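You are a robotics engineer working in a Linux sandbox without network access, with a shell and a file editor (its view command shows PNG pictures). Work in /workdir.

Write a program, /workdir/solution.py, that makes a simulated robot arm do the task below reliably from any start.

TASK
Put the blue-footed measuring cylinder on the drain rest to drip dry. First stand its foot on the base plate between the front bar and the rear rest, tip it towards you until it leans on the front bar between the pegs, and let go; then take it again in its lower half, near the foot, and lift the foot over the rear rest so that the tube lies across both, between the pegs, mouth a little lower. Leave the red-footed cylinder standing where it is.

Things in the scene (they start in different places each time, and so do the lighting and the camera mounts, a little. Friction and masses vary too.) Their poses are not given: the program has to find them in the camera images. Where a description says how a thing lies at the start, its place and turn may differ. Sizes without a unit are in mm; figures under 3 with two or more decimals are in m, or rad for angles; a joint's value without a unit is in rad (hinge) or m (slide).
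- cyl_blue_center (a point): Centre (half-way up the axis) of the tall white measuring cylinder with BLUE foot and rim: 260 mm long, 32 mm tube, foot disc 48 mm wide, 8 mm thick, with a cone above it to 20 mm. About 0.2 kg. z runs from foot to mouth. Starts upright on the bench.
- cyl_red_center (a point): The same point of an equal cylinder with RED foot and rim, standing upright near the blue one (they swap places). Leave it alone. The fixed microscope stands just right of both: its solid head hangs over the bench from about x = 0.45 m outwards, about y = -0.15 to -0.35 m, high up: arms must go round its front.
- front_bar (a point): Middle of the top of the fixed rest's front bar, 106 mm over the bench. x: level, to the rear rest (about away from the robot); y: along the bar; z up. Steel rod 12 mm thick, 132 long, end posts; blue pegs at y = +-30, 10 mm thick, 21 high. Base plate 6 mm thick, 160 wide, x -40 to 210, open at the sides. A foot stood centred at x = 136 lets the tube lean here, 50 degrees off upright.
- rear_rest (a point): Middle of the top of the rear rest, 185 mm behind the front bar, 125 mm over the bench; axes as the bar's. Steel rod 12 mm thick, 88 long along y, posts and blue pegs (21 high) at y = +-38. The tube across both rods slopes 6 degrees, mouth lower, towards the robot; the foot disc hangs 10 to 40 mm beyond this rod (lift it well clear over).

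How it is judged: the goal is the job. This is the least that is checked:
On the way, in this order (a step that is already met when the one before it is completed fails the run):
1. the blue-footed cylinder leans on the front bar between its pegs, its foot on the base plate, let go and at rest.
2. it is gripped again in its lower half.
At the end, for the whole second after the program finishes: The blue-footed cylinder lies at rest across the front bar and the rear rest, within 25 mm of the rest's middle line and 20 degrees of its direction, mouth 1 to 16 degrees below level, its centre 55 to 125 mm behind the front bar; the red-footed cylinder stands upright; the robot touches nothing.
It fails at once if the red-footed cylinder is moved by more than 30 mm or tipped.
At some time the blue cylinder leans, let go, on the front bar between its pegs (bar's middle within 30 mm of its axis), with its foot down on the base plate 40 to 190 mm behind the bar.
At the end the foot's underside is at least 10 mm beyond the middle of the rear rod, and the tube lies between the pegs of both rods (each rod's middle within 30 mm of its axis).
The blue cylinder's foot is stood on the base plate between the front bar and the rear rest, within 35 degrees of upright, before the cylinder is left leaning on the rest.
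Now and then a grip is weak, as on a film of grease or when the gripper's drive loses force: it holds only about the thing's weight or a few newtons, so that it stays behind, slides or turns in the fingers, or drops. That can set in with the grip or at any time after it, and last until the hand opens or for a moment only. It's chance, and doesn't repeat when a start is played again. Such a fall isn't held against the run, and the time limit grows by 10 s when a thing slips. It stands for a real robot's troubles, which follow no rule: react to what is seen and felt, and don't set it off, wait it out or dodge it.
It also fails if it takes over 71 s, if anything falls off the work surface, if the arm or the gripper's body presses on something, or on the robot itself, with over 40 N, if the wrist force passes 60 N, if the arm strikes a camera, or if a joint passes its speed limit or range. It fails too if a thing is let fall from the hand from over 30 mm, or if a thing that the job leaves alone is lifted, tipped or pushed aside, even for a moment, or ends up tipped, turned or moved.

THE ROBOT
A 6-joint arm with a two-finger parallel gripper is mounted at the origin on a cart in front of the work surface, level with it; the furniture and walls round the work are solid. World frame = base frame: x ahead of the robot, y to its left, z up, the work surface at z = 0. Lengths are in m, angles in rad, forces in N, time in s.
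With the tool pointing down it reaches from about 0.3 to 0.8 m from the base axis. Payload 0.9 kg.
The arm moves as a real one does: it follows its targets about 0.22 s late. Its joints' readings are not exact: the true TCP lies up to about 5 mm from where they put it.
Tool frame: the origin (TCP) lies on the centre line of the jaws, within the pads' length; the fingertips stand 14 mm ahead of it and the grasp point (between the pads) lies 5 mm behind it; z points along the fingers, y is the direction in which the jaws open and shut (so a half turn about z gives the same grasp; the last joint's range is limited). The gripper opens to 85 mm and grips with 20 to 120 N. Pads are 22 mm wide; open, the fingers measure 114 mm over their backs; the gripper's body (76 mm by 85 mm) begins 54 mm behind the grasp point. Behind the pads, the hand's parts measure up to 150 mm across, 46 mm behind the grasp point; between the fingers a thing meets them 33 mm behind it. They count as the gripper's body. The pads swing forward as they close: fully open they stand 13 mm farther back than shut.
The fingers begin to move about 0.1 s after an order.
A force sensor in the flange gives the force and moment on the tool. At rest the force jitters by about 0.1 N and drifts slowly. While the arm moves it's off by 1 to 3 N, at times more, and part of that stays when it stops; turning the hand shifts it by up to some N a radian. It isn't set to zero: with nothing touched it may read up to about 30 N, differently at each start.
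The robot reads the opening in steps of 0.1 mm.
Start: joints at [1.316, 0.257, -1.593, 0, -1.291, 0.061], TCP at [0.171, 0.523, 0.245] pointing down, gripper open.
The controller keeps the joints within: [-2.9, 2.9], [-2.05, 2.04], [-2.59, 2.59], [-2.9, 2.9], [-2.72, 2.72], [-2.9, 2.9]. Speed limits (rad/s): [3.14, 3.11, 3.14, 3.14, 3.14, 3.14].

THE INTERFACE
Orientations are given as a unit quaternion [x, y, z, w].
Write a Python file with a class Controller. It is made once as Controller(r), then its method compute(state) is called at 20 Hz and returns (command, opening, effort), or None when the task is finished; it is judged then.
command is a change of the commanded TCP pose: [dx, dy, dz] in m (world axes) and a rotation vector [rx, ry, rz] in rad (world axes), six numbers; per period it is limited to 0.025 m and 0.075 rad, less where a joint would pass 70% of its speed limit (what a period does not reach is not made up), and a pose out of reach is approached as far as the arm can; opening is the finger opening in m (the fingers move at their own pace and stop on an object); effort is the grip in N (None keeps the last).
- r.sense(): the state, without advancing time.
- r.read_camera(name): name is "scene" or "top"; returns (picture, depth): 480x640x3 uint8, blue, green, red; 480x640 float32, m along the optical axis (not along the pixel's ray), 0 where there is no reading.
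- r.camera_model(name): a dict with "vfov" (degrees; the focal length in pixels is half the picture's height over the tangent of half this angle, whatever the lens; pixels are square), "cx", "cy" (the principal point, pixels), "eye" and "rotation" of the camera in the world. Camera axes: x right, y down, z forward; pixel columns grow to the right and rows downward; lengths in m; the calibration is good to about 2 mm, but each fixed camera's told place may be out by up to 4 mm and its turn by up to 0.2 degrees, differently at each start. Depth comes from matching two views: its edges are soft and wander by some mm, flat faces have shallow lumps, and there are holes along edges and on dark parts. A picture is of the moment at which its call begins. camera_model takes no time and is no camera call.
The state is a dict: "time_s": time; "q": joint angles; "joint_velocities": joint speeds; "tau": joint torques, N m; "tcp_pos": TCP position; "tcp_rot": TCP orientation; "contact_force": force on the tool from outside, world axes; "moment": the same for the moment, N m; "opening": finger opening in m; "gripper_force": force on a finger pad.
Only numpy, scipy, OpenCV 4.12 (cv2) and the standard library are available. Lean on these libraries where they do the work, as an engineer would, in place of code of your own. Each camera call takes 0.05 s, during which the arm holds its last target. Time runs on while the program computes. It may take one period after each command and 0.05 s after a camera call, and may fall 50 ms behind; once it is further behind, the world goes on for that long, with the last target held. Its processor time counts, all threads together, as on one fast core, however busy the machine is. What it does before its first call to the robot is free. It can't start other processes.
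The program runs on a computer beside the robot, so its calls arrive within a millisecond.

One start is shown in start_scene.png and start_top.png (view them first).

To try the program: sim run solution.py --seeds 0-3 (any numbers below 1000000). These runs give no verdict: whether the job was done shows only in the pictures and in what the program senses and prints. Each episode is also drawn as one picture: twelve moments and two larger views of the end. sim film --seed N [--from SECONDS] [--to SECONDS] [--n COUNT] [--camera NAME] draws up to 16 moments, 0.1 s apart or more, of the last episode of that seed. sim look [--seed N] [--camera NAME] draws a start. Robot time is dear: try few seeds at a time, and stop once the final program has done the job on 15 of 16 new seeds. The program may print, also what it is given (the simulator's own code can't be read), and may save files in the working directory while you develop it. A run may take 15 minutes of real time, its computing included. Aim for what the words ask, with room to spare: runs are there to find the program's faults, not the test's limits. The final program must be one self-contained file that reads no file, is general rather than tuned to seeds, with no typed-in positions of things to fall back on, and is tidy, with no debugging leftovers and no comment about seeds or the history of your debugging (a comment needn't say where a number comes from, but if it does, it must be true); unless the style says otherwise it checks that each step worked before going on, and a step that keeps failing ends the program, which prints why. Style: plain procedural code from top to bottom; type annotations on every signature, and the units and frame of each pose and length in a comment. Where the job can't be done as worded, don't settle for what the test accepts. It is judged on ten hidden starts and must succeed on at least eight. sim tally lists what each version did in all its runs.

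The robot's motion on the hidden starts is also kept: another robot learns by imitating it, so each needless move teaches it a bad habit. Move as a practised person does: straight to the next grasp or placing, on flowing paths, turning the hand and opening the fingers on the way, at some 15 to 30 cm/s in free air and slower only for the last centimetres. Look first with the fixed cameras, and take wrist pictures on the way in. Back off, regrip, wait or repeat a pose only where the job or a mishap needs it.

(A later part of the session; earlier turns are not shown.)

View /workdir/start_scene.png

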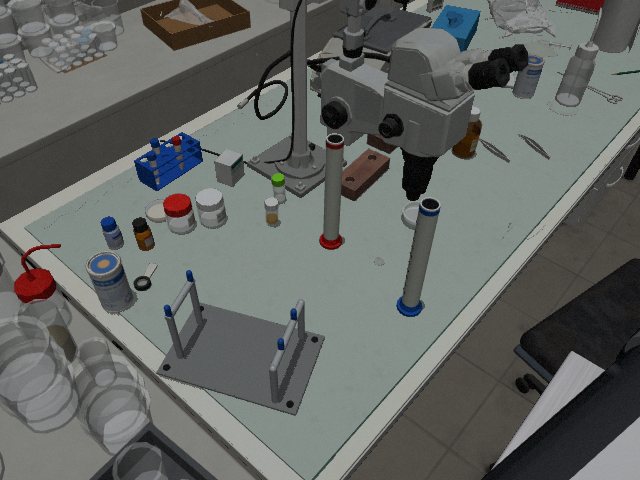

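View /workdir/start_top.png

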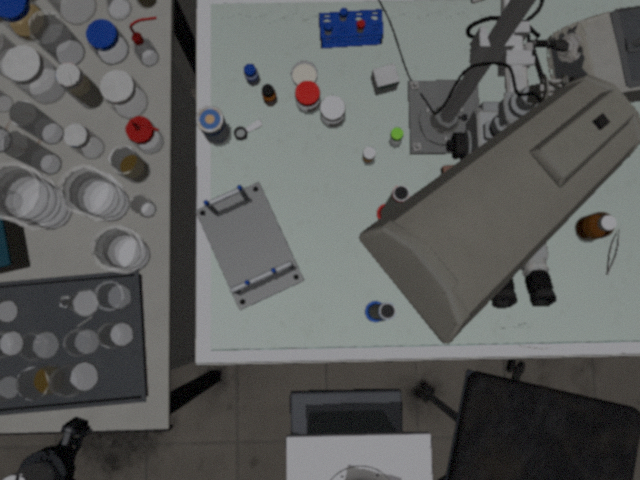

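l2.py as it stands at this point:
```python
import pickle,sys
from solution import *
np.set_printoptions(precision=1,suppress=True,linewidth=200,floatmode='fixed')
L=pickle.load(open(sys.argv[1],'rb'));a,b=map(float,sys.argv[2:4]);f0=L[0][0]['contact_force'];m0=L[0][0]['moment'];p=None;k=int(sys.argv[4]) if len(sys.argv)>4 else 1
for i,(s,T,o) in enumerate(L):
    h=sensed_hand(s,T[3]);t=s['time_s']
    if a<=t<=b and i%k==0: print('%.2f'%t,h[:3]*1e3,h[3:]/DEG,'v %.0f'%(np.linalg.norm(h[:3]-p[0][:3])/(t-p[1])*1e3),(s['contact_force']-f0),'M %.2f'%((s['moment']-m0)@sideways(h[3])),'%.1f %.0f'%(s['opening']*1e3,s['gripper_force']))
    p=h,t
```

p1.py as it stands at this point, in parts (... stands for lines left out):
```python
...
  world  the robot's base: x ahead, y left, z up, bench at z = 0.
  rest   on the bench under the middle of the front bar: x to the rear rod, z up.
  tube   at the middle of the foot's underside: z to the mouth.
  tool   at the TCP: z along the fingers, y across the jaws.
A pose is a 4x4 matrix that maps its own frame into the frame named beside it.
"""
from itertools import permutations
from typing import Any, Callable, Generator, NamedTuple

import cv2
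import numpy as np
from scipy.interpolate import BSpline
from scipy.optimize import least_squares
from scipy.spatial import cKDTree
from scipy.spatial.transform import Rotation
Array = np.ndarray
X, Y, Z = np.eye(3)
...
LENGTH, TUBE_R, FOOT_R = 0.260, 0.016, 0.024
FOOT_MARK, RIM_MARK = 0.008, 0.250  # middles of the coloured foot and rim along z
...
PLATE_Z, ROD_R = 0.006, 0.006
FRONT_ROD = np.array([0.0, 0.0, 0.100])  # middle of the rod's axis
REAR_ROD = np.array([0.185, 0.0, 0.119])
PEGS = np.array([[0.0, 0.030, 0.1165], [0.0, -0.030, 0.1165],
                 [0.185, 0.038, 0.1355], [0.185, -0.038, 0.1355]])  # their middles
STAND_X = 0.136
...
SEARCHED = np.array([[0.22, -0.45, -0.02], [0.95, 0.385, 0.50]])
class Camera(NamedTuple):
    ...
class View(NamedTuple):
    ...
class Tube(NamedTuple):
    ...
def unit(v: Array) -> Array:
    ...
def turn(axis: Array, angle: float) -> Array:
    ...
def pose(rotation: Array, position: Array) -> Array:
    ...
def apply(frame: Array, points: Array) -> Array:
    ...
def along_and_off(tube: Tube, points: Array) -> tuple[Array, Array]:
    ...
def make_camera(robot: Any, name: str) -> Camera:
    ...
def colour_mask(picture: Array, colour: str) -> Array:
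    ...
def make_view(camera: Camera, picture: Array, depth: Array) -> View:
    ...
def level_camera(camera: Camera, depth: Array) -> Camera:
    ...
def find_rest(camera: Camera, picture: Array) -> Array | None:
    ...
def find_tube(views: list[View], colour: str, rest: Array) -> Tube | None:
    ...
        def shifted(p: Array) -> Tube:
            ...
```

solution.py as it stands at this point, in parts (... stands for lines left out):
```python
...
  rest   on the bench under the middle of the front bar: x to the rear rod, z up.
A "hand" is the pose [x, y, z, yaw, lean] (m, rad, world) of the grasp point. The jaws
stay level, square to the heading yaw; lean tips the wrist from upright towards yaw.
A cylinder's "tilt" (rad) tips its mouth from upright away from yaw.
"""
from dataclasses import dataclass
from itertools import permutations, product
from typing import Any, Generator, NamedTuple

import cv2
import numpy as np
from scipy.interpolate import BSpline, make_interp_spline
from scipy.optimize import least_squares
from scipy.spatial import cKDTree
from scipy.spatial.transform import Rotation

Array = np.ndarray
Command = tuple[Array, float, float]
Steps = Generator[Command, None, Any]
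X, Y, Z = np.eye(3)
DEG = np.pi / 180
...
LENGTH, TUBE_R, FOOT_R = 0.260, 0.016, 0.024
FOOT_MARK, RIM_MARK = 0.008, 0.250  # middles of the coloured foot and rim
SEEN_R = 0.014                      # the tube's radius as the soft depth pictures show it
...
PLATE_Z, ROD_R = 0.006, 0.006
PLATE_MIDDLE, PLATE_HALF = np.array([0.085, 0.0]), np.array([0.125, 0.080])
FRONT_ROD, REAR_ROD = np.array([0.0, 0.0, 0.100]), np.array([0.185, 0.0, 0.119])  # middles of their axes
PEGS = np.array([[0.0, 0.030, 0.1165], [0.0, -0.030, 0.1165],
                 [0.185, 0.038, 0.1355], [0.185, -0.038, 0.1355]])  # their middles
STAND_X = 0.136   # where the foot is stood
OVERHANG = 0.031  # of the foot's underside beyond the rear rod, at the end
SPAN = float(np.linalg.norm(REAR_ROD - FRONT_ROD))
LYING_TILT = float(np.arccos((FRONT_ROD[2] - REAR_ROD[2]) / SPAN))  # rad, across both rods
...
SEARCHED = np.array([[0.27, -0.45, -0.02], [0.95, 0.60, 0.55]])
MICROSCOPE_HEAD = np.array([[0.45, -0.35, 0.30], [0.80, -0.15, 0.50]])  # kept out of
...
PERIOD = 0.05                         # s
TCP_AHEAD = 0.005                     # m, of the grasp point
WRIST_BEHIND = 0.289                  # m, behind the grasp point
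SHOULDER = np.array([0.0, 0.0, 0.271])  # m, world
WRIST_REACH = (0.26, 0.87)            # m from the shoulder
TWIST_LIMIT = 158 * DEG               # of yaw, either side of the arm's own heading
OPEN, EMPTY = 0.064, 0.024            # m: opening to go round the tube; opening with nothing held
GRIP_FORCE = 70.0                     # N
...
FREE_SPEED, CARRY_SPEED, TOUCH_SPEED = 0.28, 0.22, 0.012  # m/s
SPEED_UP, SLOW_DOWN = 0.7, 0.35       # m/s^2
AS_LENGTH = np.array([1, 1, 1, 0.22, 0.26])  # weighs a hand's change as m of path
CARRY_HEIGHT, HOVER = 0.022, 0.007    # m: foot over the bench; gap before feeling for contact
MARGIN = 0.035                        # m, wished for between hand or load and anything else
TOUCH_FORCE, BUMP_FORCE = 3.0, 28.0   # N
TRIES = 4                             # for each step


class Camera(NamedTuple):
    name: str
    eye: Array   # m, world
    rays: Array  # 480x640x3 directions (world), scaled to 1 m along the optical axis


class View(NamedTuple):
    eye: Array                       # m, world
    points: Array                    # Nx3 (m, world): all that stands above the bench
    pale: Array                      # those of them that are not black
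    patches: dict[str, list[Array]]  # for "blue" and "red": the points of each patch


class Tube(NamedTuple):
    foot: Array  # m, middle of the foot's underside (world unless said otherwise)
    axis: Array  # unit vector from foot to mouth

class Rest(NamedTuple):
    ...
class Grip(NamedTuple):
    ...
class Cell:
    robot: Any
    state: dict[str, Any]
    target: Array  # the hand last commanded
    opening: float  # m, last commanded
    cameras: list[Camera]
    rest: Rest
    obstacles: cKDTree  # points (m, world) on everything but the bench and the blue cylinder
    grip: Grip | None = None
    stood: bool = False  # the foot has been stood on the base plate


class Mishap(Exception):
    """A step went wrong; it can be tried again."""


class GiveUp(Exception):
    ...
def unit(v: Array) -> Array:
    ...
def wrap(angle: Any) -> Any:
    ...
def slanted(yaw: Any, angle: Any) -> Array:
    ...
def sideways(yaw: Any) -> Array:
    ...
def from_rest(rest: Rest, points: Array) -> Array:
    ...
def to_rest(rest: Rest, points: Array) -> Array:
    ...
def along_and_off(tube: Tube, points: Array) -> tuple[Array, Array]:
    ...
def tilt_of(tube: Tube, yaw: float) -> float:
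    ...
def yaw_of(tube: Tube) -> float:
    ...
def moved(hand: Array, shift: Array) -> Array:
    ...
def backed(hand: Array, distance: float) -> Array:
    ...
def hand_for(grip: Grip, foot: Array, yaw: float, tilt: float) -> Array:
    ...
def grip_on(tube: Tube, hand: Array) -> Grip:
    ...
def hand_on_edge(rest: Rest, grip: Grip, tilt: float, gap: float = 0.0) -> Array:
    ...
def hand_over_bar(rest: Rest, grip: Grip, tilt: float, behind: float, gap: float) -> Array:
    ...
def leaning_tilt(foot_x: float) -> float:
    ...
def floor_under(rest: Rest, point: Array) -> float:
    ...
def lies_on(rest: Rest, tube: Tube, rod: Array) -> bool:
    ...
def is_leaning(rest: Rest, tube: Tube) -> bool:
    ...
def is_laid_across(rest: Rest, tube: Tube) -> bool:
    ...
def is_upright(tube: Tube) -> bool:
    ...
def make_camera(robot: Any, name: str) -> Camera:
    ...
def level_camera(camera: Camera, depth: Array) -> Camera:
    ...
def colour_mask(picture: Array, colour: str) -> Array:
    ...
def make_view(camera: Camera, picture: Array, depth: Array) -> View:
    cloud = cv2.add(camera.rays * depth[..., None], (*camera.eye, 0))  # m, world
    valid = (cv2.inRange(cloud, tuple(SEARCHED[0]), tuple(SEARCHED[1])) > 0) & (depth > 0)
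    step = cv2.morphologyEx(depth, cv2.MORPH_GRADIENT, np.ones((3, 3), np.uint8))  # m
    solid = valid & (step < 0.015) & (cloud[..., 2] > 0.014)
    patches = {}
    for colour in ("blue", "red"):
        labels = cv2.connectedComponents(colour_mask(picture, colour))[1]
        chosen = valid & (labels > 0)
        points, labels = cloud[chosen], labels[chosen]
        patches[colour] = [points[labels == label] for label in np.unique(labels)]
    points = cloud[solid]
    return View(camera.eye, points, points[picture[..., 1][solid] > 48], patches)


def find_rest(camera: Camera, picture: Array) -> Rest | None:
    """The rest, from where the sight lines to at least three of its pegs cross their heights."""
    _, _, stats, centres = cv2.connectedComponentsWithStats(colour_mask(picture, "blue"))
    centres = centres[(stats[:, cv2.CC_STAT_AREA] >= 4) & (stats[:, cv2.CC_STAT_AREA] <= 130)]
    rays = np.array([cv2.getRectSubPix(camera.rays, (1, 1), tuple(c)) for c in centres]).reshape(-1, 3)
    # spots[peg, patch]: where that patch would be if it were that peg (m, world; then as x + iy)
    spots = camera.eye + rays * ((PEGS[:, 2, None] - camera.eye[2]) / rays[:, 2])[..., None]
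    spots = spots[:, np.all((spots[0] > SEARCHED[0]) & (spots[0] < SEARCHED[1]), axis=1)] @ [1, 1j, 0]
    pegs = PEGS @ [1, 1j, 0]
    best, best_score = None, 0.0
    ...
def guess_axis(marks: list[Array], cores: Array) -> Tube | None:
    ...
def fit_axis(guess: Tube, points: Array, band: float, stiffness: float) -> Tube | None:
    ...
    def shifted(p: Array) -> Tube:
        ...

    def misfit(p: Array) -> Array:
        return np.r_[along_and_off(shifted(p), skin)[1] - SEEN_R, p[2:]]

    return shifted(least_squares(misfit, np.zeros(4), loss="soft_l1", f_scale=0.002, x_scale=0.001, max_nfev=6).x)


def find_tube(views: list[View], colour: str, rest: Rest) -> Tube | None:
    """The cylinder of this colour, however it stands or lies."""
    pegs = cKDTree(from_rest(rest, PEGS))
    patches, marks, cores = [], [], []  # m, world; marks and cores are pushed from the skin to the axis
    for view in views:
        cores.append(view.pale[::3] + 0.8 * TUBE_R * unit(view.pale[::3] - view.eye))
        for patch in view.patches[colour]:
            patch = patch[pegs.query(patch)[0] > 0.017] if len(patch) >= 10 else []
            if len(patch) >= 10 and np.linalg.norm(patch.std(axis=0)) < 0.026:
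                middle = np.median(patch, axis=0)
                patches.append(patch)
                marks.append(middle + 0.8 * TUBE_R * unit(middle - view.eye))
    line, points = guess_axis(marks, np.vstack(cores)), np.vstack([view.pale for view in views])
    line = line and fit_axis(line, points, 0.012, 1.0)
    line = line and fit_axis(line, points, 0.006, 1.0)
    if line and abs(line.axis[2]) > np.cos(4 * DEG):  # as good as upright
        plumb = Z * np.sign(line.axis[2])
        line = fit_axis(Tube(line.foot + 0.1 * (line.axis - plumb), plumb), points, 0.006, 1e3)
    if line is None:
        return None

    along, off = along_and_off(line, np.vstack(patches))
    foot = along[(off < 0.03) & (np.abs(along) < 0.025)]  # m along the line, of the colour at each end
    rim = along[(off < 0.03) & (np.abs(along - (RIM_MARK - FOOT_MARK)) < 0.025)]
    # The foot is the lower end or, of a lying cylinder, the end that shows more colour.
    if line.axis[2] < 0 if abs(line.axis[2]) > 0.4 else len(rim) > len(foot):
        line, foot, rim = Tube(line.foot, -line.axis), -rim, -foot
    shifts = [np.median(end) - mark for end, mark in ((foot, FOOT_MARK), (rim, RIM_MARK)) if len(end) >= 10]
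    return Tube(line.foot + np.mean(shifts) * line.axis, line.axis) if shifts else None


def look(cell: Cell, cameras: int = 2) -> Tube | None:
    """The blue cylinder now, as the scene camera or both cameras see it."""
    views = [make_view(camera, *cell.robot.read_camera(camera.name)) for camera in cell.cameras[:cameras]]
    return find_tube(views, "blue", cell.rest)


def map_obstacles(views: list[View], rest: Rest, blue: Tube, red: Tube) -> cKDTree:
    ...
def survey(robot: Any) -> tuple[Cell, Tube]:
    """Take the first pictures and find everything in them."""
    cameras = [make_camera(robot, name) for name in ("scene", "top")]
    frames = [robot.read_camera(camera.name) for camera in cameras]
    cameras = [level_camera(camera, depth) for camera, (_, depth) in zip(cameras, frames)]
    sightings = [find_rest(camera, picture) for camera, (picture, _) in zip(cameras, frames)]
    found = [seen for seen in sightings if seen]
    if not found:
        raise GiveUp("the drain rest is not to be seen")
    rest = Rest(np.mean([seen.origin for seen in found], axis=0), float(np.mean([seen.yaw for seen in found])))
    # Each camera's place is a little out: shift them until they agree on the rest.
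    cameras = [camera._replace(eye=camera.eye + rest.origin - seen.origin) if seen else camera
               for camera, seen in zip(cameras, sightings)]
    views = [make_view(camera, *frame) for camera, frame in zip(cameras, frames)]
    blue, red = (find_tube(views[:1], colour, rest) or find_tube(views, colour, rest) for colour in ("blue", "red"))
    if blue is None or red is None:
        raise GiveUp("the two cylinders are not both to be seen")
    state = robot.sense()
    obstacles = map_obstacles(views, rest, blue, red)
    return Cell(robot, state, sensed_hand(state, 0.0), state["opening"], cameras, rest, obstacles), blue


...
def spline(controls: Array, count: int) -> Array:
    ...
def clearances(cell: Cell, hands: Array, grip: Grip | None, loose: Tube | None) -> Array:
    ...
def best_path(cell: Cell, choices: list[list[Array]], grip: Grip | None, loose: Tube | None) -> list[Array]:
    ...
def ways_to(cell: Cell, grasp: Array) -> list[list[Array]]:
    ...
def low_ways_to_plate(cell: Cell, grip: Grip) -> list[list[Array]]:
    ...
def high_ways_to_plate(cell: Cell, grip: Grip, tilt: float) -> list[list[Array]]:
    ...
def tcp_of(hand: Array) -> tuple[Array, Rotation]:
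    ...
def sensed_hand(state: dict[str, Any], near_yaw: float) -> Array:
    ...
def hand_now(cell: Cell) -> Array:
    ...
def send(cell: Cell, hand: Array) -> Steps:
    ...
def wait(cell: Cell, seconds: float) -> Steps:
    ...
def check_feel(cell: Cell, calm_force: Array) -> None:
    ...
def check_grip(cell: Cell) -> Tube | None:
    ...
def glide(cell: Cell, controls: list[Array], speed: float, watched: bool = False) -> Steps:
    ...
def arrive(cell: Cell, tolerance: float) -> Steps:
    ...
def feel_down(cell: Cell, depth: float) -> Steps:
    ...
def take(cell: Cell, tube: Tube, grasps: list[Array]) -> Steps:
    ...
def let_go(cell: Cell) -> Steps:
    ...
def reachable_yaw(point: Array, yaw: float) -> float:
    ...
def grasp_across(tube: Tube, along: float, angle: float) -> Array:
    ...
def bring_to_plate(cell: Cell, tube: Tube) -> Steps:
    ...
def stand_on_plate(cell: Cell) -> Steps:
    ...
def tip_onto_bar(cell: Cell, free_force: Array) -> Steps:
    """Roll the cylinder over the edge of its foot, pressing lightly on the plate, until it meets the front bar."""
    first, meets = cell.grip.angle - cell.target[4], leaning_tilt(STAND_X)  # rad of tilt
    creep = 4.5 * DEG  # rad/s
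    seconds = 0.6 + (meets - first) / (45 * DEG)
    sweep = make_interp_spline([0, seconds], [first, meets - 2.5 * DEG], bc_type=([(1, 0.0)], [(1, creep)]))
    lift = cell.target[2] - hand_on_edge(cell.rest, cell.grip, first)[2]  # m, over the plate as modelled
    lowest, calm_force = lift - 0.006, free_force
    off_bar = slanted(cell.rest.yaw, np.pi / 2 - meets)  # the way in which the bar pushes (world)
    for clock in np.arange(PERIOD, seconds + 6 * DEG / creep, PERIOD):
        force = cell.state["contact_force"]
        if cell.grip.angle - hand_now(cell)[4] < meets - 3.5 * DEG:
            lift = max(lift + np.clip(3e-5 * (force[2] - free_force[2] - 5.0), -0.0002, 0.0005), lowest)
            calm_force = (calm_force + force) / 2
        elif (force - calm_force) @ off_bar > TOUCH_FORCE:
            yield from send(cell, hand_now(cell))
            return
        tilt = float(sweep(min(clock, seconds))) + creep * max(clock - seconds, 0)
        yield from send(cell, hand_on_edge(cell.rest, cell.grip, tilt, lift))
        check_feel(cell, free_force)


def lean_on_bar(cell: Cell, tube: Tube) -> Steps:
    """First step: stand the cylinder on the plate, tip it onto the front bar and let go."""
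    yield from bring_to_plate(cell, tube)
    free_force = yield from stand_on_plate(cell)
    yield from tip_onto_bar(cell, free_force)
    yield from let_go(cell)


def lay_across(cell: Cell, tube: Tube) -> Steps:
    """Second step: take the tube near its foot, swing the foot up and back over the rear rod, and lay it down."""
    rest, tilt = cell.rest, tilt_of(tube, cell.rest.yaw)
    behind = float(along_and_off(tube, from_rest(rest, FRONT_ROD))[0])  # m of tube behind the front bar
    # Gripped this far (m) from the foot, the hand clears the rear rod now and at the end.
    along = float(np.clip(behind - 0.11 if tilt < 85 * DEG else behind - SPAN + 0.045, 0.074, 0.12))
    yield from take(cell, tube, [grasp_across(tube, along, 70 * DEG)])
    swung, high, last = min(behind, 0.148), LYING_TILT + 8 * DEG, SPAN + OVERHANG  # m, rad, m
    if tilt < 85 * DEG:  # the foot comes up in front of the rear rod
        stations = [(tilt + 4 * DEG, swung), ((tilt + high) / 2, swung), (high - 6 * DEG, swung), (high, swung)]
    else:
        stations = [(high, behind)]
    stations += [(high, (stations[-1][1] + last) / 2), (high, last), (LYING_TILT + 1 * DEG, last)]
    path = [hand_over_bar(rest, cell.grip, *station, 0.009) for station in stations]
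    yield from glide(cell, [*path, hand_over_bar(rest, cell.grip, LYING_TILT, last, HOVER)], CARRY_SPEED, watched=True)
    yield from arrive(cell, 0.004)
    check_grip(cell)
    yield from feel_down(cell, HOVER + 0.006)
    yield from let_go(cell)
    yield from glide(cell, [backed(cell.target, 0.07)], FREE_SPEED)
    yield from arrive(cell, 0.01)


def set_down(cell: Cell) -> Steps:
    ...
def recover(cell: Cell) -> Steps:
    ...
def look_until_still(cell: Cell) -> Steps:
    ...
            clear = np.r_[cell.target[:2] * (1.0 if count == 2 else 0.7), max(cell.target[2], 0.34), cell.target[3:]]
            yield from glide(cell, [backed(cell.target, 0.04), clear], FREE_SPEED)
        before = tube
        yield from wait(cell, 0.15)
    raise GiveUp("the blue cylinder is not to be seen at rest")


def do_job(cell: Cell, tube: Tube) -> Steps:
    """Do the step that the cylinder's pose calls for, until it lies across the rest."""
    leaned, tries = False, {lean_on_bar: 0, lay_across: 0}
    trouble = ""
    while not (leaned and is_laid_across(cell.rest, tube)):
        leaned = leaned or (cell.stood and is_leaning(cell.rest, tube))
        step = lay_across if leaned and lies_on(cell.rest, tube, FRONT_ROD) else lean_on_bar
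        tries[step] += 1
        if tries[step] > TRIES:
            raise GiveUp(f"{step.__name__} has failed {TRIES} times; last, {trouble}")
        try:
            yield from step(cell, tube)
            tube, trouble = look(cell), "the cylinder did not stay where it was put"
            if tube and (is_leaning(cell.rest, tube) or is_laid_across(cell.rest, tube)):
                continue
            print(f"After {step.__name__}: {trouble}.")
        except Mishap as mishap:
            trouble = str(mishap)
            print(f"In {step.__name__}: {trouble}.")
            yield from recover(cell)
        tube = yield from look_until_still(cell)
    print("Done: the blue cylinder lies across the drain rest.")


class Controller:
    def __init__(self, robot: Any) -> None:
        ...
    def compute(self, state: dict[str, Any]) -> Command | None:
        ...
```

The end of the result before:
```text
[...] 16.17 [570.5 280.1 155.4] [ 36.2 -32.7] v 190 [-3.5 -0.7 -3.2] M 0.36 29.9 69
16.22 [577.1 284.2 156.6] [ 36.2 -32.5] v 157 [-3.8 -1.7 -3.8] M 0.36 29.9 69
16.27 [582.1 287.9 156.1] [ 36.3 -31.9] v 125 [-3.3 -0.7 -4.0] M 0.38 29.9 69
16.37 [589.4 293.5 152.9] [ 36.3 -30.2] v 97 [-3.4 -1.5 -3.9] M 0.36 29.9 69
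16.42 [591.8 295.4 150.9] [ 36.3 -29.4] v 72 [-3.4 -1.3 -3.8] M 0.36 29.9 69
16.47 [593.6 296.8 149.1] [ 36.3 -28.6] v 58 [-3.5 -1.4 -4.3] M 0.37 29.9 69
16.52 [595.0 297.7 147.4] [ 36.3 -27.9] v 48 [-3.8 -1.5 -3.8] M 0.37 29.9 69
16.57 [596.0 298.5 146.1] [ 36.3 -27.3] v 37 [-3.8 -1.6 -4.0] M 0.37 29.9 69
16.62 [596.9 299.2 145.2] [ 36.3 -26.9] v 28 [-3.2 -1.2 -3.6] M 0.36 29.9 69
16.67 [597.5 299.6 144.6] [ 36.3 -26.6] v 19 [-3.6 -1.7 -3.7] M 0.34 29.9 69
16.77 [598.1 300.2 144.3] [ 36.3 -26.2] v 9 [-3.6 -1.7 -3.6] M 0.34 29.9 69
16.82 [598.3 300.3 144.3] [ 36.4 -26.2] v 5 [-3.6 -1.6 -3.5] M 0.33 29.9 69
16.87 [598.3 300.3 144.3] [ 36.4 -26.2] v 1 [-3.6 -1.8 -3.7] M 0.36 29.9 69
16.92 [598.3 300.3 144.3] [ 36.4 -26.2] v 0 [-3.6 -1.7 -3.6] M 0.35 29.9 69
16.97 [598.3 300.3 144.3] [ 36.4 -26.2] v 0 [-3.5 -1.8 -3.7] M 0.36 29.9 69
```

```bash
cd /workdir; cat > ed.py <<'E'
s=open('solution.py').read()
def rep(a,b):
    global s
    assert s.count(a)==1,(s.count(a),a); s=s.replace(a,b)
rep('''from scipy.spatial import cKDTree
''','''from scipy.sparse.csgraph import connected_components
from scipy.spatial import cKDTree
''')
rep('''    eye: Array                       # m, world
    points: Array                    # Nx3 (m, world): all that stands above the bench
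    pale: Array                      # those of them that are not black
    patches: dict[str, list[Array]]  # for "blue" and "red": the points of each patch
''','''    eye: Array                  # m, world
    points: Array               # Nx3 (m, world): all that stands above the bench
    pale: Array                 # those of them that are not black
    coloured: dict[str, Array]  # the "blue" and the "red" points (m, world)
''')
rep('''    patches = {}
    for colour in ("blue", "red"):
        labels = cv2.connectedComponents(colour_mask(picture, colour))[1]
        chosen = valid & (labels > 0)
        points, labels = cloud[chosen], labels[chosen]
        patches[colour] = [points[labels == label] for label in np.unique(labels)]
    points = cloud[solid]
    return View(camera.eye, points, points[picture[..., 1][solid] > 48], patches)
''','''    points = cloud[solid]
    coloured = {colour: cloud[valid & (colour_mask(picture, colour) > 0)] for colour in ("blue", "red")}
    return View(camera.eye, points, points[picture[..., 1][solid] > 48], coloured)


def split_patches(points: Array) -> list[Array]:
    """The clumps among the points (m, world) that are of a size to be a foot or a rim."""
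    if len(points) == 0:
        return []
    tree = cKDTree(points)
    labels = connected_components(tree.sparse_distance_matrix(tree, 0.007, output_type="coo_matrix"))[1]
    clumps = [points[labels == label] for label in np.flatnonzero(np.bincount(labels) >= 10)]
    return [clump for clump in clumps if np.linalg.norm(clump.std(axis=0)) < 0.028]
''')
rep('''def find_tube(views: list[View], colour: str, rest: Rest) -> Tube | None:
    """The cylinder of this colour, however it stands or lies."""''','''def find_tube(views: list[View], colour: str, rest: Rest, last_axis: Array = Z) -> Tube | None:
    """The cylinder of this colour, however it stands or lies; last_axis (world) is how it was last seen."""''')
rep('''        for patch in view.patches[colour]:
            patch = patch[pegs.query(patch)[0] > 0.017] if len(patch) >= 10 else []
            if len(patch) >= 10 and np.linalg.norm(patch.std(axis=0)) < 0.026:
                middle = np.median(patch, axis=0)
                patches.append(patch)
                marks.append(middle + 0.8 * TUBE_R * unit(middle - view.eye))
''','''        coloured = view.coloured[colour]
        for patch in split_patches(coloured[pegs.query(coloured)[0] > 0.017]):
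            middle = np.median(patch, axis=0)
            patches.append(patch)
            marks.append(middle + 0.8 * TUBE_R * unit(middle - view.eye))
''')
rep('''    # The foot is the lower end or, of a lying cylinder, the end that shows more colour.
    if line.axis[2] < 0 if abs(line.axis[2]) > 0.4 else len(rim) > len(foot):
''','''    if abs(line.axis @ last_axis) > 0.9:
        upside_down = line.axis @ last_axis < 0
    elif abs(line.axis[2]) > 0.4:
        upside_down = line.axis[2] < 0
    else:  # the foot shows more colour than the rim
        upside_down = len(rim) > len(foot)
    if upside_down:
''')
rep('''    return find_tube(views, "blue", cell.rest)
''','''    tube = find_tube(views, "blue", cell.rest, cell.last_axis)
    if tube:
        cell.last_axis = tube.axis
    return tube
''')
rep('''    grip: Grip | None = None
''','''    last_axis: Array  # of the blue cylinder when it was last seen (world)
    grip: Grip | None = None
''')
rep("cameras, rest, obstacles), blue","cameras, rest, obstacles, blue.axis), blue")
rep('''            lift = max(lift + np.clip(3e-5 * (force[2] - free_force[2] - 5.0), -0.0002, 0.0005), lowest)
''','''            borne = force[2] - free_force[2]  # N, by the plate
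            lift = max(lift + np.interp(borne, [1.5, 4.0, 11.0, 25.0], [-0.0003, 0.0, 0.0, 0.0005]), lowest)
''')
rep("lift - 0.006, free_force","lift - 0.009, free_force")
rep('''    yield from glide(cell, [*path, hand_over_bar(rest, cell.grip, LYING_TILT, last, HOVER)], CARRY_SPEED, watched=True)
''','''    path = [moved(cell.target, 0.008 * Z), *path, hand_over_bar(rest, cell.grip, LYING_TILT, last, HOVER)]
    yield from glide(cell, path, CARRY_SPEED, watched=True)
''')
rep('''    yield from let_go(cell)
    yield from glide(cell, [backed(cell.target, 0.07)], FREE_SPEED)
    yield from arrive(cell, 0.01)

''','''    yield from let_go(cell)

''')
i=s.index('def do_job');j=s.index('class Controller')
s=s[:i]+'''def attempt(cell: Cell, tube: Tube, step: Callable[[Cell, Tube], Steps]) -> Steps:
    """Try a step; returns the cylinder as it lies afterwards, let go, and what went wrong, if anything."""
    try:
        yield from step(cell, tube)
        seen = look(cell)
        if seen and (is_leaning if step is lean_on_bar else is_laid_across)(cell.rest, seen):
            return seen, ""
        trouble = "the cylinder does not lie as it should"
    except Mishap as mishap:
        trouble = str(mishap)
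        yield from recover(cell)
    print(f"In {step.__name__}: {trouble}.")
    return (yield from look_until_still(cell)), trouble


def do_job(cell: Cell, tube: Tube) -> Steps:
    """Do the step that the cylinder's pose calls for, until it lies across the rest with the hand away."""
    leaned, tries, trouble = False, {lean_on_bar: 0, lay_across: 0}, ""
    while True:
        leaned = leaned or (cell.stood and is_leaning(cell.rest, tube))
        if tries[lay_across] and is_laid_across(cell.rest, tube):
            yield from glide(cell, [backed(cell.target, 0.07)], FREE_SPEED)
            tube = look(cell) or (yield from look_until_still(cell))
            if is_laid_across(cell.rest, tube):
                print("Done: the blue cylinder lies across the drain rest.")
                return
        step = lay_across if leaned and lies_on(cell.rest, tube, FRONT_ROD) else lean_on_bar
        if tries[step] == TRIES:
            raise GiveUp(f"{step.__name__} has been tried {TRIES} times; last, {trouble or 'its result was lost again'}")
        tries[step] += 1
        tube, trouble = yield from attempt(cell, tube, step)


'''+s[j:]
rep("from typing import Any, Generator","from typing import Any, Callable, Generator")
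open('solution.py','w').write(s)
s=open('tail.py').read()
rep("    return T\ndef _tr","    if _s._getframe(2).f_code.co_name in('stand_on_plate','lay_across') and who=='check_grip': print('   hover',np.array(_W[-1]))\n    return T\ndef _tr")
open('tail.py','w').write(s)
E
python3 ed.py; OMP_NUM_THREADS=1 python3 t2.py | grep -v path; cat solution.py tail.py > a.py; rm logs/*; sim run a.py --seeds 1,3,8,9
```

```text
[ 583.6 -112.7    1.4] [-0.  0.  1.] [484.9 220.1   0. ] 0.127 7166
[ 636.6 -126.1    0.6] [-0.  0.  1.] [463.8  88.9   0. ] 0.106 7026
[619.1 -97.4   0.1] [-0.  0.  1.] [473.4 181.6   0. ] 0.099 6971
[ 713.1 -105.1    2.6] [-0.  0.  1.] [464.1 172.8   0. ] 0.095 7212
[590.5  -5.6   2.1] [-0.  0.  1.] [504.1 191.7   0. ] 0.091 7308
[569.8 -44.4   2. ] [-0. -0.  1.] [488.  181.5   0. ] 0.108 7067
[ 433.9 -110.6    0.5] [-0. -0.  1.] [501.5 209.1   0. ] 0.099 7121
[ 598.  -117.     0.6] [-0. -0.  1.] [490.3 214.8   0. ] 0.098 7176
grip 1 [-195.9 -262.6    2.7] tilt 0.0 grip 237.1 20.0 off 2.1 False False 0.040
grip 2 [-195.9 -262.6    2.7] tilt 0.0 grip 237.1 20.0 off 2.1 False False 0.055
hover 1 [137.8  -0.5  15.1] tilt 0.0 grip 238.9 20.0 off 2.0 False False 0.043
hover 2 [137.8  -0.5  15.7] tilt 0.0 grip 238.4 20.0 off 2.0 False False 0.063
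stood 1 [138.7   0.1   8.3] tilt -0.0 grip 237.5 19.9 off 2.5 False False 0.041
stood 2 [138.7   0.1   8.6] tilt -0.0 grip 237.2 19.9 off 2.5 False False 0.059
tipped 1 [132.1   0.4  30. ] tilt 50.7 grip 240.7 20.6 off 3.7 True False 0.035
tipped 2 [132.5   0.9  28.1] tilt 50.8 grip 242.3 20.7 off 1.9 True False 0.058
lean 1 [132.3   0.8  25.8] tilt 51.9 grip 307.6 22.0 off 30.5 True False 0.033
lean 2 [132.5   0.6  25.7] tilt 52.3 grip 307.6 22.4 off 32.3 True False 0.062
above 1 [214.6  -1.5 147.7] tilt 95.6 grip 73.4 69.5 off 4.3 False True 0.041
above 2 [214.3  -1.9 148.3] tilt 95.8 grip 73.1 69.7 off 4.2 False True 0.071
end 1 [215.7  -0.4 145.1] tilt 96.0 grip 101.4 70.0 off 77.6 False True 0.039
end 2 [215.4  -0.2 144.7] tilt 95.9 grip 101.1 69.9 off 77.8 False True 0.069
seed 1: ran (20.12 s, 0.07 s of it while the program computed)
  peaks (forces smoothed over 0.04 s; joint_speed as a share of its limit): {'wrist_N': 15.7, 'joint_speed': 0.37}
  printed:
    rest [485. 220.   0.] 36.4
    3.83 take [-118.2 -326.1    1.5] tilt 0.0 yaw 53.3
       hover [ 0.7 -0.2 -1.2 -3. ]
    7.78-8.53 feel_down True dz -5.5 tilt 0.1
    8.53-11.57 tip_onto_bar  dz -77.4 tilt 53.5
    11.93 attempt [133.9  -1.8  25.7] tilt 52.5 yaw 0.1
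    13.97 take [133.4  -3.9  26.2] tilt 52.3 yaw -0.4
       hover [1.7 0.4 1.8 2.3]
    16.73-17.48 feel_down True dz -5.3 tilt 95.9
    17.82 attempt [215.2  -3.4 145.5] tilt 96.0 yaw -0.3
    18.73 do_job [215.2  -3.4 146.7] tilt 96.4 yaw -0.5
    Done: the blue cylinder lies across the drain rest.
    watch max [3.9 0.8 3.1 3.6] 17 q range [   1.6   -9.6 -132.8  -21.4 -106.5  -88.1] [ 75.4  47.4 -46.   21.4 -24.    3.5]
seed 3: ran (20.42 s, 0.07 s of it while the program computed)
  peaks (forces smoothed over 0.04 s; joint_speed as a share of its limit): {'wrist_N': 14.82, 'joint_speed': 0.35}
  printed:
    rest [464.  172.8   0. ] 30.1
    4.02 take [  75.3 -366.1    2.6] tilt 0.0 yaw 14.1
       hover [ 1.9 -0.2 -3.9  0.9]
    7.87-8.52 feel_down True dz -4.3 tilt 0.1
    8.52-11.57 tip_onto_bar  dz -80.6 tilt 53.4
    11.92 attempt [133.2   1.7  23.9] tilt 51.7 yaw 1.4
    14.02 take [133.4  -0.3  24. ] tilt 51.6 yaw 1.1
       hover [0.5 0.7 0.2 3. ]
    16.77-17.77 feel_down True dz -7.7 tilt 96.1
    18.12 attempt [214.7  -3.  144.6] tilt 95.8 yaw -0.2
    19.02 do_job [214.3  -3.1 144.4] tilt 95.6 yaw -0.1
    Done: the blue cylinder lies across the drain rest.
    watch max [5.  1.1 4.8 3.9] 17 q range [   2.   -16.5 -138.8  -20.3 -102.7  -85. ] [ 75.4  40.8 -56.4  15.1 -22.1   3.5]
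seed 8: ran (18.71 s, 0.06 s of it while the program computed)
  peaks (forces smoothed over 0.04 s; joint_speed as a share of its limit): {'wrist_N': 16.8, 'joint_speed': 0.37}
  printed:
    rest [476.4 220.5   0. ] 33.6
    3.16 take [ -56.9 -155.    -0. ] tilt 0.0 yaw -43.3
       hover [ 1.   0.1  1.1 -0.4]
    6.41-7.16 feel_down True dz -6.5 tilt 0.1
    7.16-10.21 tip_onto_bar  dz -75.7 tilt 53.6
    10.56 attempt [131.9  -1.3  26.7] tilt 52.2 yaw 0.1
    12.61 take [132.6  -0.5  24.5] tilt 51.8 yaw 0.5
       hover [ 2.3 -0.1  3.1  2.1]
    15.36-16.06 feel_down True dz -5.1 tilt 95.9
    16.41 attempt [215.   -2.6 145.5] tilt 96.1 yaw -0.3
    17.31 do_job [215.   -2.2 145.3] tilt 96.0 yaw -0.1
    Done: the blue cylinder lies across the drain rest.
    watch max [3.  0.9 4.4 2.1] 15 q range [  19.2  -11.6 -135.1  -16.3 -106.2  -51.1] [ 75.4  46.2 -47.8  13.8 -22.6   3.5]
seed 9: ran (19.2 s)
  peaks (forces smoothed over 0.04 s; joint_speed as a share of its limit): {'wrist_N': 15.63, 'joint_speed': 0.37}
  printed:
    rest [505.2 179.7   0. ] 33.4
    3.50 take [-111.  -219.8    1.8] tilt 0.0 yaw 58.6
       hover [ 0.2 -0.1 -1.2 -1.3]
    7.00-7.75 feel_down True dz -5.7 tilt 0.1
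    7.75-10.80 tip_onto_bar  dz -75.8 tilt 53.4
    11.15 attempt [131.1   0.5  26.2] tilt 51.4 yaw 1.1
    13.25 take [130.3  -0.5  24.7] tilt 50.6 yaw 1.0
       hover [3.1 0.4 2.5 3.6]
    16.00-16.55 feel_down True dz -3.7 tilt 95.9
    16.90 attempt [215.7  -4.4 146.8] tilt 95.7 yaw -0.5
    17.80 do_job [215.6  -4.1 145.5] tilt 95.4 yaw -0.7
    Done: the blue cylinder lies across the drain rest.
    watch max [3.2 1.2 3.6 3.6] 16 q range [   6.2   -8.8 -131.7  -18.8 -106.8  -62.6] [ 75.4  47.8 -45.3  24.2 -24.7   3.5]
seed 1 drawn, picture: /workdir/pics/film_16_1.png
seed 3 drawn, picture: /workdir/pics/film_16_3.png
seed 8 drawn, picture: /workdir/pics/film_16_8.png
seed 9 drawn, picture: /workdir/pics/film_16_9.png
4 run
```

```bash
cd /workdir; for f in logs/*; do echo $f; python3 l2.py $f 0 20 3 | awk '{print}' | sed -n '1,200p' | awk -F'[][]' '{split($4,a," "); if(a[2]<19.0 && !d) print; if($0~/ 0$/ && a[2]<-25) d=1}' | tail -22; done
```

```text
logs/4635.pkl
logs/4766.pkl
logs/4867.pkl
logs/5059.pkl
Traceback (most recent call last):
  File "/workdir/l2.py", line 7, in <module>
    if a<=t<=b and i%k==0: print('%.2f'%t,h[:3]*1e3,h[3:]/DEG,'v %.0f'%(np.linalg.norm(h[:3]-p[0][:3])/(t-p[1])*1e3),(s['contact_force']-f0),'M %.2f'%((s['moment']-m0)@sideways(h[3])),'%.1f %.0f'%(s['opening']*1e3,s['gripper_force']))
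                                                                                             ~^^^
TypeError: 'NoneType' object is not subscriptable
Traceback (most recent call last):
  File "/workdir/l2.py", line 7, in <module>
    if a<=t<=b and i%k==0: print('%.2f'%t,h[:3]*1e3,h[3:]/DEG,'v %.0f'%(np.linalg.norm(h[:3]-p[0][:3])/(t-p[1])*1e3),(s['contact_force']-f0),'M %.2f'%((s['moment']-m0)@sideways(h[3])),'%.1f %.0f'%(s['opening']*1e3,s['gripper_force']))
                                                                                             ~^^^
TypeError: 'NoneType' object is not subscriptable
Traceback (most recent call last):
  File "/workdir/l2.py", line 7, in <module>
    if a<=t<=b and i%k==0: print('%.2f'%t,h[:3]*1e3,h[3:]/DEG,'v %.0f'%(np.linalg.norm(h[:3]-p[0][:3])/(t-p[1])*1e3),(s['contact_force']-f0),'M %.2f'%((s['moment']-m0)@sideways(h[3])),'%.1f %.0f'%(s['opening']*1e3,s['gripper_force']))
                                                                                             ~^^^
TypeError: 'NoneType' object is not subscriptable
Traceback (most recent call last):
  File "/workdir/l2.py", line 7, in <module>
    if a<=t<=b and i%k==0: print('%.2f'%t,h[:3]*1e3,h[3:]/DEG,'v %.0f'%(np.linalg.norm(h[:3]-p[0][:3])/(t-p[1])*1e3),(s['contact_force']-f0),'M %.2f'%((s['moment']-m0)@sideways(h[3])),'%.1f %.0f'%(s['opening']*1e3,s['gripper_force']))
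                                                                                             ~^^^
TypeError: 'NoneType' object is not subscriptable
```

```bash
cd /workdir; python3 l2.py logs/4635.pkl 8.4 11.9 2;echo; python3 l2.py logs/4766.pkl 7 10.5 2; echo;python3 l2.py logs/5059.pkl 7.7 11.1 2
```

```text
8.42 [581.8 242.2 249.4] [30.1 19.9] v 18 [ 0.6 -0.9 -0.9] M -0.26 30.5 69
8.52 [581.7 242.3 249.3] [30.1 19.9] v 2 [ 0.3 -0.3 10.3] M 0.30 30.5 70
8.62 [581.7 242.3 249.3] [30.1 19.9] v 0 [ 0.1 -0.3 10.0] M 0.31 30.5 70
8.72 [581.2 242.1 249.3] [30.1 19.8] v 9 [ 0.6  0.2 14.5] M 0.39 30.5 71
8.82 [579.3 241.1 249.3] [30.1 19.2] v 29 [ 1.4  0.1 12.5] M 0.33 30.5 71
8.92 [574.8 238.9 249.5] [30.2 18.0] v 56 [ 1.6 -1.0  9.6] M 0.22 30.5 71
9.02 [567.9 235.7 249.7] [30.2 16.2] v 83 [ 1.9 -1.8  6.2] M 0.14 30.5 70
9.12 [559.0 230.8 249.6] [30.3 13.8] v 107 [ 2.2 -2.7  3.4] M 0.11 30.5 70
9.22 [548.4 224.6 249.0] [30.3 10.9] v 128 [ 1.2 -2.4  1.4] M 0.10 30.5 69
9.32 [536.1 217.8 247.6] [30.3  7.6] v 145 [ 0.5 -2.8 -0.7] M 0.07 30.5 69
9.42 [522.7 210.8 245.0] [30.4  4.0] v 156 [-0.3 -0.6 -1.7] M 0.02 30.5 69
9.52 [508.8 203.0 241.4] [30.4  0.1] v 165 [ 0.5 -1.2 -1.9] M 0.09 30.5 69
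9.62 [494.9 194.9 236.4] [30.4 -3.9] v 169 [ 0.2 -1.1 -1.8] M 0.19 30.5 69
9.72 [481.2 187.0 230.2] [30.4 -7.8] v 169 [ 0.6 -1.2 -2.1] M 0.27 30.5 69
9.82 [468.2 179.5 223.1] [ 30.4 -11.7] v 165 [ 0.6 -1.0 -1.5] M 0.38 30.5 69
9.92 [456.3 172.6 215.4] [ 30.4 -15.4] v 155 [ 0.1 -1.4 -0.7] M 0.49 30.5 69
10.02 [445.8 166.4 207.6] [ 30.4 -18.7] v 141 [-0.6 -1.3 -0.9] M 0.58 30.5 69
10.12 [436.8 161.2 200.1] [ 30.4 -21.7] v 123 [-1.4 -1.8  0.1] M 0.64 30.5 69
10.22 [429.5 157.1 193.5] [ 30.4 -24.1] v 101 [-1.2 -2.2  0.3] M 0.65 30.5 70
10.32 [424.2 154.0 188.2] [ 30.3 -26.0] v 73 [-0.9 -1.6 -0.7] M 0.56 30.5 69
10.42 [420.9 151.9 184.7] [ 30.3 -27.2] v 46 [-1.7 -1.0 -0.4] M 0.57 30.5 70
10.52 [419.2 150.2 182.5] [ 30.3 -28.1] v 30 [-0.1 -0.6 -1.2] M 0.61 30.5 70
10.62 [417.9 148.6 180.9] [ 30.2 -28.8] v 25 [ 0.0 -1.3 -1.9] M 0.68 30.5 69
10.72 [416.7 147.3 179.6] [ 30.2 -29.3] v 21 [ 0.6 -1.2 -2.2] M 0.74 30.5 69
10.82 [415.7 146.3 178.5] [ 30.2 -29.9] v 18 [ 0.3 -0.8 -1.5] M 0.74 30.5 69
10.92 [414.6 145.5 177.3] [ 30.1 -30.4] v 18 [ 0.1 -1.2 -1.6] M 0.75 30.5 69
11.02 [413.4 144.7 176.1] [ 30.1 -30.8] v 18 [ 0.5 -1.0 -1.7] M 0.78 30.5 69
11.12 [412.3 144.0 174.8] [ 30.1 -31.3] v 19 [ 0.7 -0.8 -1.9] M 0.78 30.5 69
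11.22 [411.2 143.4 173.4] [ 30.1 -31.8] v 19 [ 0.2 -1.1 -1.6] M 0.78 30.5 69
11.32 [410.0 142.7 172.1] [ 30.1 -32.2] v 19 [-0.2 -1.1 -2.1] M 0.80 30.5 69
11.42 [408.9 142.1 170.7] [ 30.1 -32.7] v 19 [ 0.3 -1.1 -1.7] M 0.80 30.5 69
11.52 [407.8 141.4 169.3] [ 30.1 -33.1] v 19 [ 0.4 -0.8 -1.9] M 0.81 30.5 69
11.62 [407.0 140.9 168.3] [ 30.1 -33.6] v 12 [ 0.2 -0.3 -0.1] M 0.53 30.5 69
11.72 [406.4 140.4 167.5] [ 30.1 -34.0] v 11 [-0.0 -0.7  0.3] M 0.40 36.4 0
11.82 [405.8 140.0 166.8] [ 30.1 -34.2] v 10 [-0.0 -1.2  0.1] M 0.40 51.2 0

7.01 [590.3 295.9 248.4] [33.6 19.9] v 16 [-1.0  3.5  0.1] M -0.35 30.5 69
7.11 [590.1 295.8 247.3] [33.6 19.9] v 8 [-1.1  3.8  6.5] M -0.02 30.5 70
7.21 [590.1 295.9 247.3] [33.6 19.9] v 1 [-1.1  3.9 10.1] M 0.21 30.5 70
7.31 [590.0 295.8 247.2] [33.6 19.9] v 3 [-0.6  4.9 16.5] M 0.48 30.5 71
7.41 [589.0 295.2 247.2] [33.6 19.6] v 15 [-0.9  4.5 18.6] M 0.57 30.5 71
7.51 [586.0 293.4 247.5] [33.7 18.7] v 42 [ 0.1  4.6 17.2] M 0.52 30.5 71
7.61 [580.6 290.4 247.8] [33.7 17.2] v 69 [-0.0  3.8 13.6] M 0.44 30.5 71
7.71 [572.9 286.1 248.1] [33.7 15.1] v 94 [-0.8  2.7 10.5] M 0.41 30.5 70
7.81 [563.5 280.0 248.1] [33.8 12.4] v 117 [-0.1  1.7  9.0] M 0.41 30.5 70
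7.91 [552.6 272.7 247.4] [33.8  9.3] v 136 [-1.0  0.8  6.8] M 0.48 30.5 70
8.01 [540.4 264.5 245.8] [33.8  5.8] v 151 [-2.0  0.9  7.3] M 0.58 30.5 70
8.11 [527.4 255.7 243.0] [33.9  2.0] v 161 [-2.9  0.7  6.3] M 0.70 30.5 70
8.21 [514.0 246.8 239.1] [33.9 -1.9] v 167 [-3.9 -1.6  6.5] M 0.82 30.5 70
8.31 [500.7 237.9 234.0] [33.9 -5.9] v 169 [-3.6 -1.4  7.4] M 0.99 30.5 70
8.41 [487.8 229.3 227.8] [33.9 -9.8] v 166 [-4.8 -2.4  7.0] M 1.16 30.5 70
8.51 [475.7 221.3 220.9] [ 33.9 -13.6] v 159 [-6.7 -3.2  8.5] M 1.32 30.5 71
8.61 [464.7 214.1 213.6] [ 34.0 -17.1] v 147 [-7.2 -4.2 10.3] M 1.45 30.5 71
8.71 [455.1 209.0 205.4] [ 33.9 -20.4] v 136 [-2.8  1.2 -1.3] M 0.36 30.4 70
8.81 [447.2 203.9 198.6] [ 33.9 -23.0] v 110 [-2.4  2.0 -1.1] M 0.36 30.4 70
8.91 [441.1 199.8 192.8] [ 33.9 -25.2] v 87 [-2.2  2.0 -1.9] M 0.31 30.4 70
9.01 [437.0 197.1 188.4] [ 33.8 -26.7] v 60 [-3.6  1.6 -0.5] M 0.31 30.4 70
9.11 [434.5 195.2 185.4] [ 33.8 -27.7] v 38 [-5.1  1.3  1.4] M 0.41 30.4 70
9.21 [433.1 193.6 183.4] [ 33.8 -28.5] v 27 [-3.5  3.5 -2.5] M 0.25 30.4 70
9.31 [432.1 192.0 181.9] [ 33.7 -29.1] v 24 [-2.5  3.7 -3.1] M 0.23 30.4 70
9.41 [431.1 190.7 180.6] [ 33.7 -29.6] v 21 [-1.9  3.5 -3.5] M 0.28 30.4 70
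9.51 [430.0 189.6 179.4] [ 33.7 -30.1] v 19 [-2.3  3.8 -3.7] M 0.35 30.4 70
9.61 [428.9 188.6 178.1] [ 33.6 -30.6] v 19 [-2.0  3.2 -3.7] M 0.39 30.4 70
9.71 [427.7 187.9 176.9] [ 33.6 -31.1] v 19 [-2.1  2.9 -3.6] M 0.44 30.4 70
9.81 [426.7 187.1 175.6] [ 33.6 -31.5] v 18 [-1.7  2.9 -3.6] M 0.47 30.4 70
9.91 [425.6 186.4 174.3] [ 33.6 -32.0] v 18 [-2.0  3.1 -3.7] M 0.40 30.4 70
10.01 [424.9 185.9 173.4] [ 33.6 -32.5] v 12 [-2.1  3.9 -2.4] M 0.17 30.4 70
10.11 [424.2 185.4 172.5] [ 33.7 -33.0] v 13 [-2.6  4.5 -0.5] M -0.13 30.4 70
10.21 [423.5 184.9 171.6] [ 33.7 -33.6] v 13 [-2.4  4.7  1.5] M -0.51 30.4 70
10.31 [422.8 184.4 170.6] [ 33.6 -34.1] v 12 [-2.8  5.7  3.8] M -0.89 30.4 70
10.41 [420.3 182.9 167.7] [ 33.6 -34.0] v 45 [-2.2  3.0 -3.2] M 0.30 43.7 0

7.70 [619.6 254.0 247.8] [33.4 19.9] v 5 [-1.0 -0.9  6.7] M 0.16 30.4 70
7.80 [619.6 254.0 247.8] [33.4 19.9] v 0 [-1.2 -0.3 10.0] M 0.35 30.4 70
7.90 [619.5 254.0 247.7] [33.4 19.9] v 2 [-0.6  0.2 13.8] M 0.47 30.4 71
8.00 [618.5 253.4 247.8] [33.4 19.6] v 15 [-0.6  0.4 15.4] M 0.53 30.4 71
8.10 [615.4 251.9 247.9] [33.4 18.7] v 41 [ 0.1 -1.1 13.0] M 0.47 30.4 71
8.20 [610.0 249.0 248.3] [33.5 17.2] v 68 [ 0.5 -2.1  9.8] M 0.42 30.4 71
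8.30 [602.7 244.1 248.6] [33.5 15.1] v 95 [-0.1 -2.3  7.8] M 0.39 30.4 70
8.40 [593.4 237.9 248.5] [33.5 12.5] v 118 [-0.6 -2.5  5.3] M 0.42 30.4 70
8.50 [582.4 230.5 247.8] [33.6  9.3] v 136 [-1.6 -2.4  5.4] M 0.49 30.4 70
8.60 [570.2 222.4 246.2] [33.6  5.8] v 151 [-2.0 -3.1  4.5] M 0.60 30.4 70
8.70 [557.1 213.7 243.4] [33.6  2.1] v 161 [-2.4 -3.1  4.2] M 0.73 30.4 70
8.80 [543.7 204.8 239.5] [33.7 -1.9] v 167 [-2.8 -3.9  5.2] M 0.88 30.4 70
8.90 [530.3 196.0 234.3] [33.7 -5.8] v 169 [-2.2 -4.6  5.5] M 1.06 30.4 70
9.00 [517.3 187.5 228.2] [33.7 -9.8] v 166 [-4.3 -5.7  6.6] M 1.24 30.4 70
9.10 [505.2 179.5 221.3] [ 33.7 -13.6] v 158 [-5.8 -7.3  7.4] M 1.43 30.4 70
9.20 [494.2 172.4 213.9] [ 33.7 -17.1] v 147 [-6.5 -8.3  8.7] M 1.61 30.4 70
9.30 [484.6 167.4 206.1] [ 33.6 -20.4] v 131 [-1.5 -1.6 -2.4] M 0.58 30.4 70
9.40 [476.6 162.4 198.9] [ 33.6 -23.0] v 111 [-2.2 -2.7 -0.3] M 0.62 30.4 70
9.50 [470.4 158.4 193.2] [ 33.6 -25.2] v 87 [-2.5 -2.5 -1.1] M 0.57 30.4 70
9.60 [466.2 155.6 188.8] [ 33.6 -26.6] v 60 [-3.1 -1.8  0.2] M 0.55 30.4 70
9.70 [463.7 153.7 185.9] [ 33.5 -27.7] v 37 [-3.4 -1.3  0.8] M 0.62 30.4 70
9.80 [462.4 152.0 184.2] [ 33.5 -28.5] v 25 [-1.4 -1.3 -1.2] M 0.58 30.4 70
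9.90 [461.3 150.4 182.8] [ 33.4 -29.1] v 23 [-1.0 -1.3 -1.4] M 0.68 30.4 70
10.00 [460.2 149.2 181.6] [ 33.4 -29.6] v 20 [-1.3 -1.2 -2.4] M 0.75 30.4 70
10.10 [459.0 148.2 180.4] [ 33.4 -30.1] v 19 [-1.4 -1.7 -2.2] M 0.83 30.4 70
10.20 [457.9 147.4 179.2] [ 33.4 -30.6] v 18 [-1.2 -1.6 -2.2] M 0.87 30.4 70
10.30 [456.9 146.6 178.0] [ 33.4 -31.1] v 18 [-1.0 -1.8 -2.6] M 0.89 30.4 70
10.40 [455.8 145.9 176.7] [ 33.4 -31.5] v 18 [-1.0 -1.6 -2.7] M 0.90 30.4 70
10.50 [454.7 145.2 175.4] [ 33.4 -32.0] v 18 [-1.5 -1.6 -2.7] M 0.93 30.4 70
10.60 [453.7 144.5 174.1] [ 33.4 -32.4] v 19 [-1.2 -1.6 -2.4] M 0.92 30.4 70
10.70 [452.7 143.8 172.8] [ 33.4 -32.9] v 15 [-1.3 -1.2 -1.5] M 0.74 30.4 70
10.80 [452.0 143.3 171.9] [ 33.4 -33.4] v 13 [-1.5 -0.5  0.2] M 0.44 30.4 70
10.90 [451.3 142.8 171.0] [ 33.4 -33.9] v 13 [-1.7  0.5  2.5] M 0.04 30.4 70
11.00 [450.2 141.9 169.6] [ 33.4 -34.1] v 24 [-1.2 -1.8 -0.2] M 0.50 43.7 0
11.10 [449.7 141.6 168.8] [ 33.4 -34.2] v 6 [-1.3 -1.8 -0.1] M 0.50 58.5 0
```

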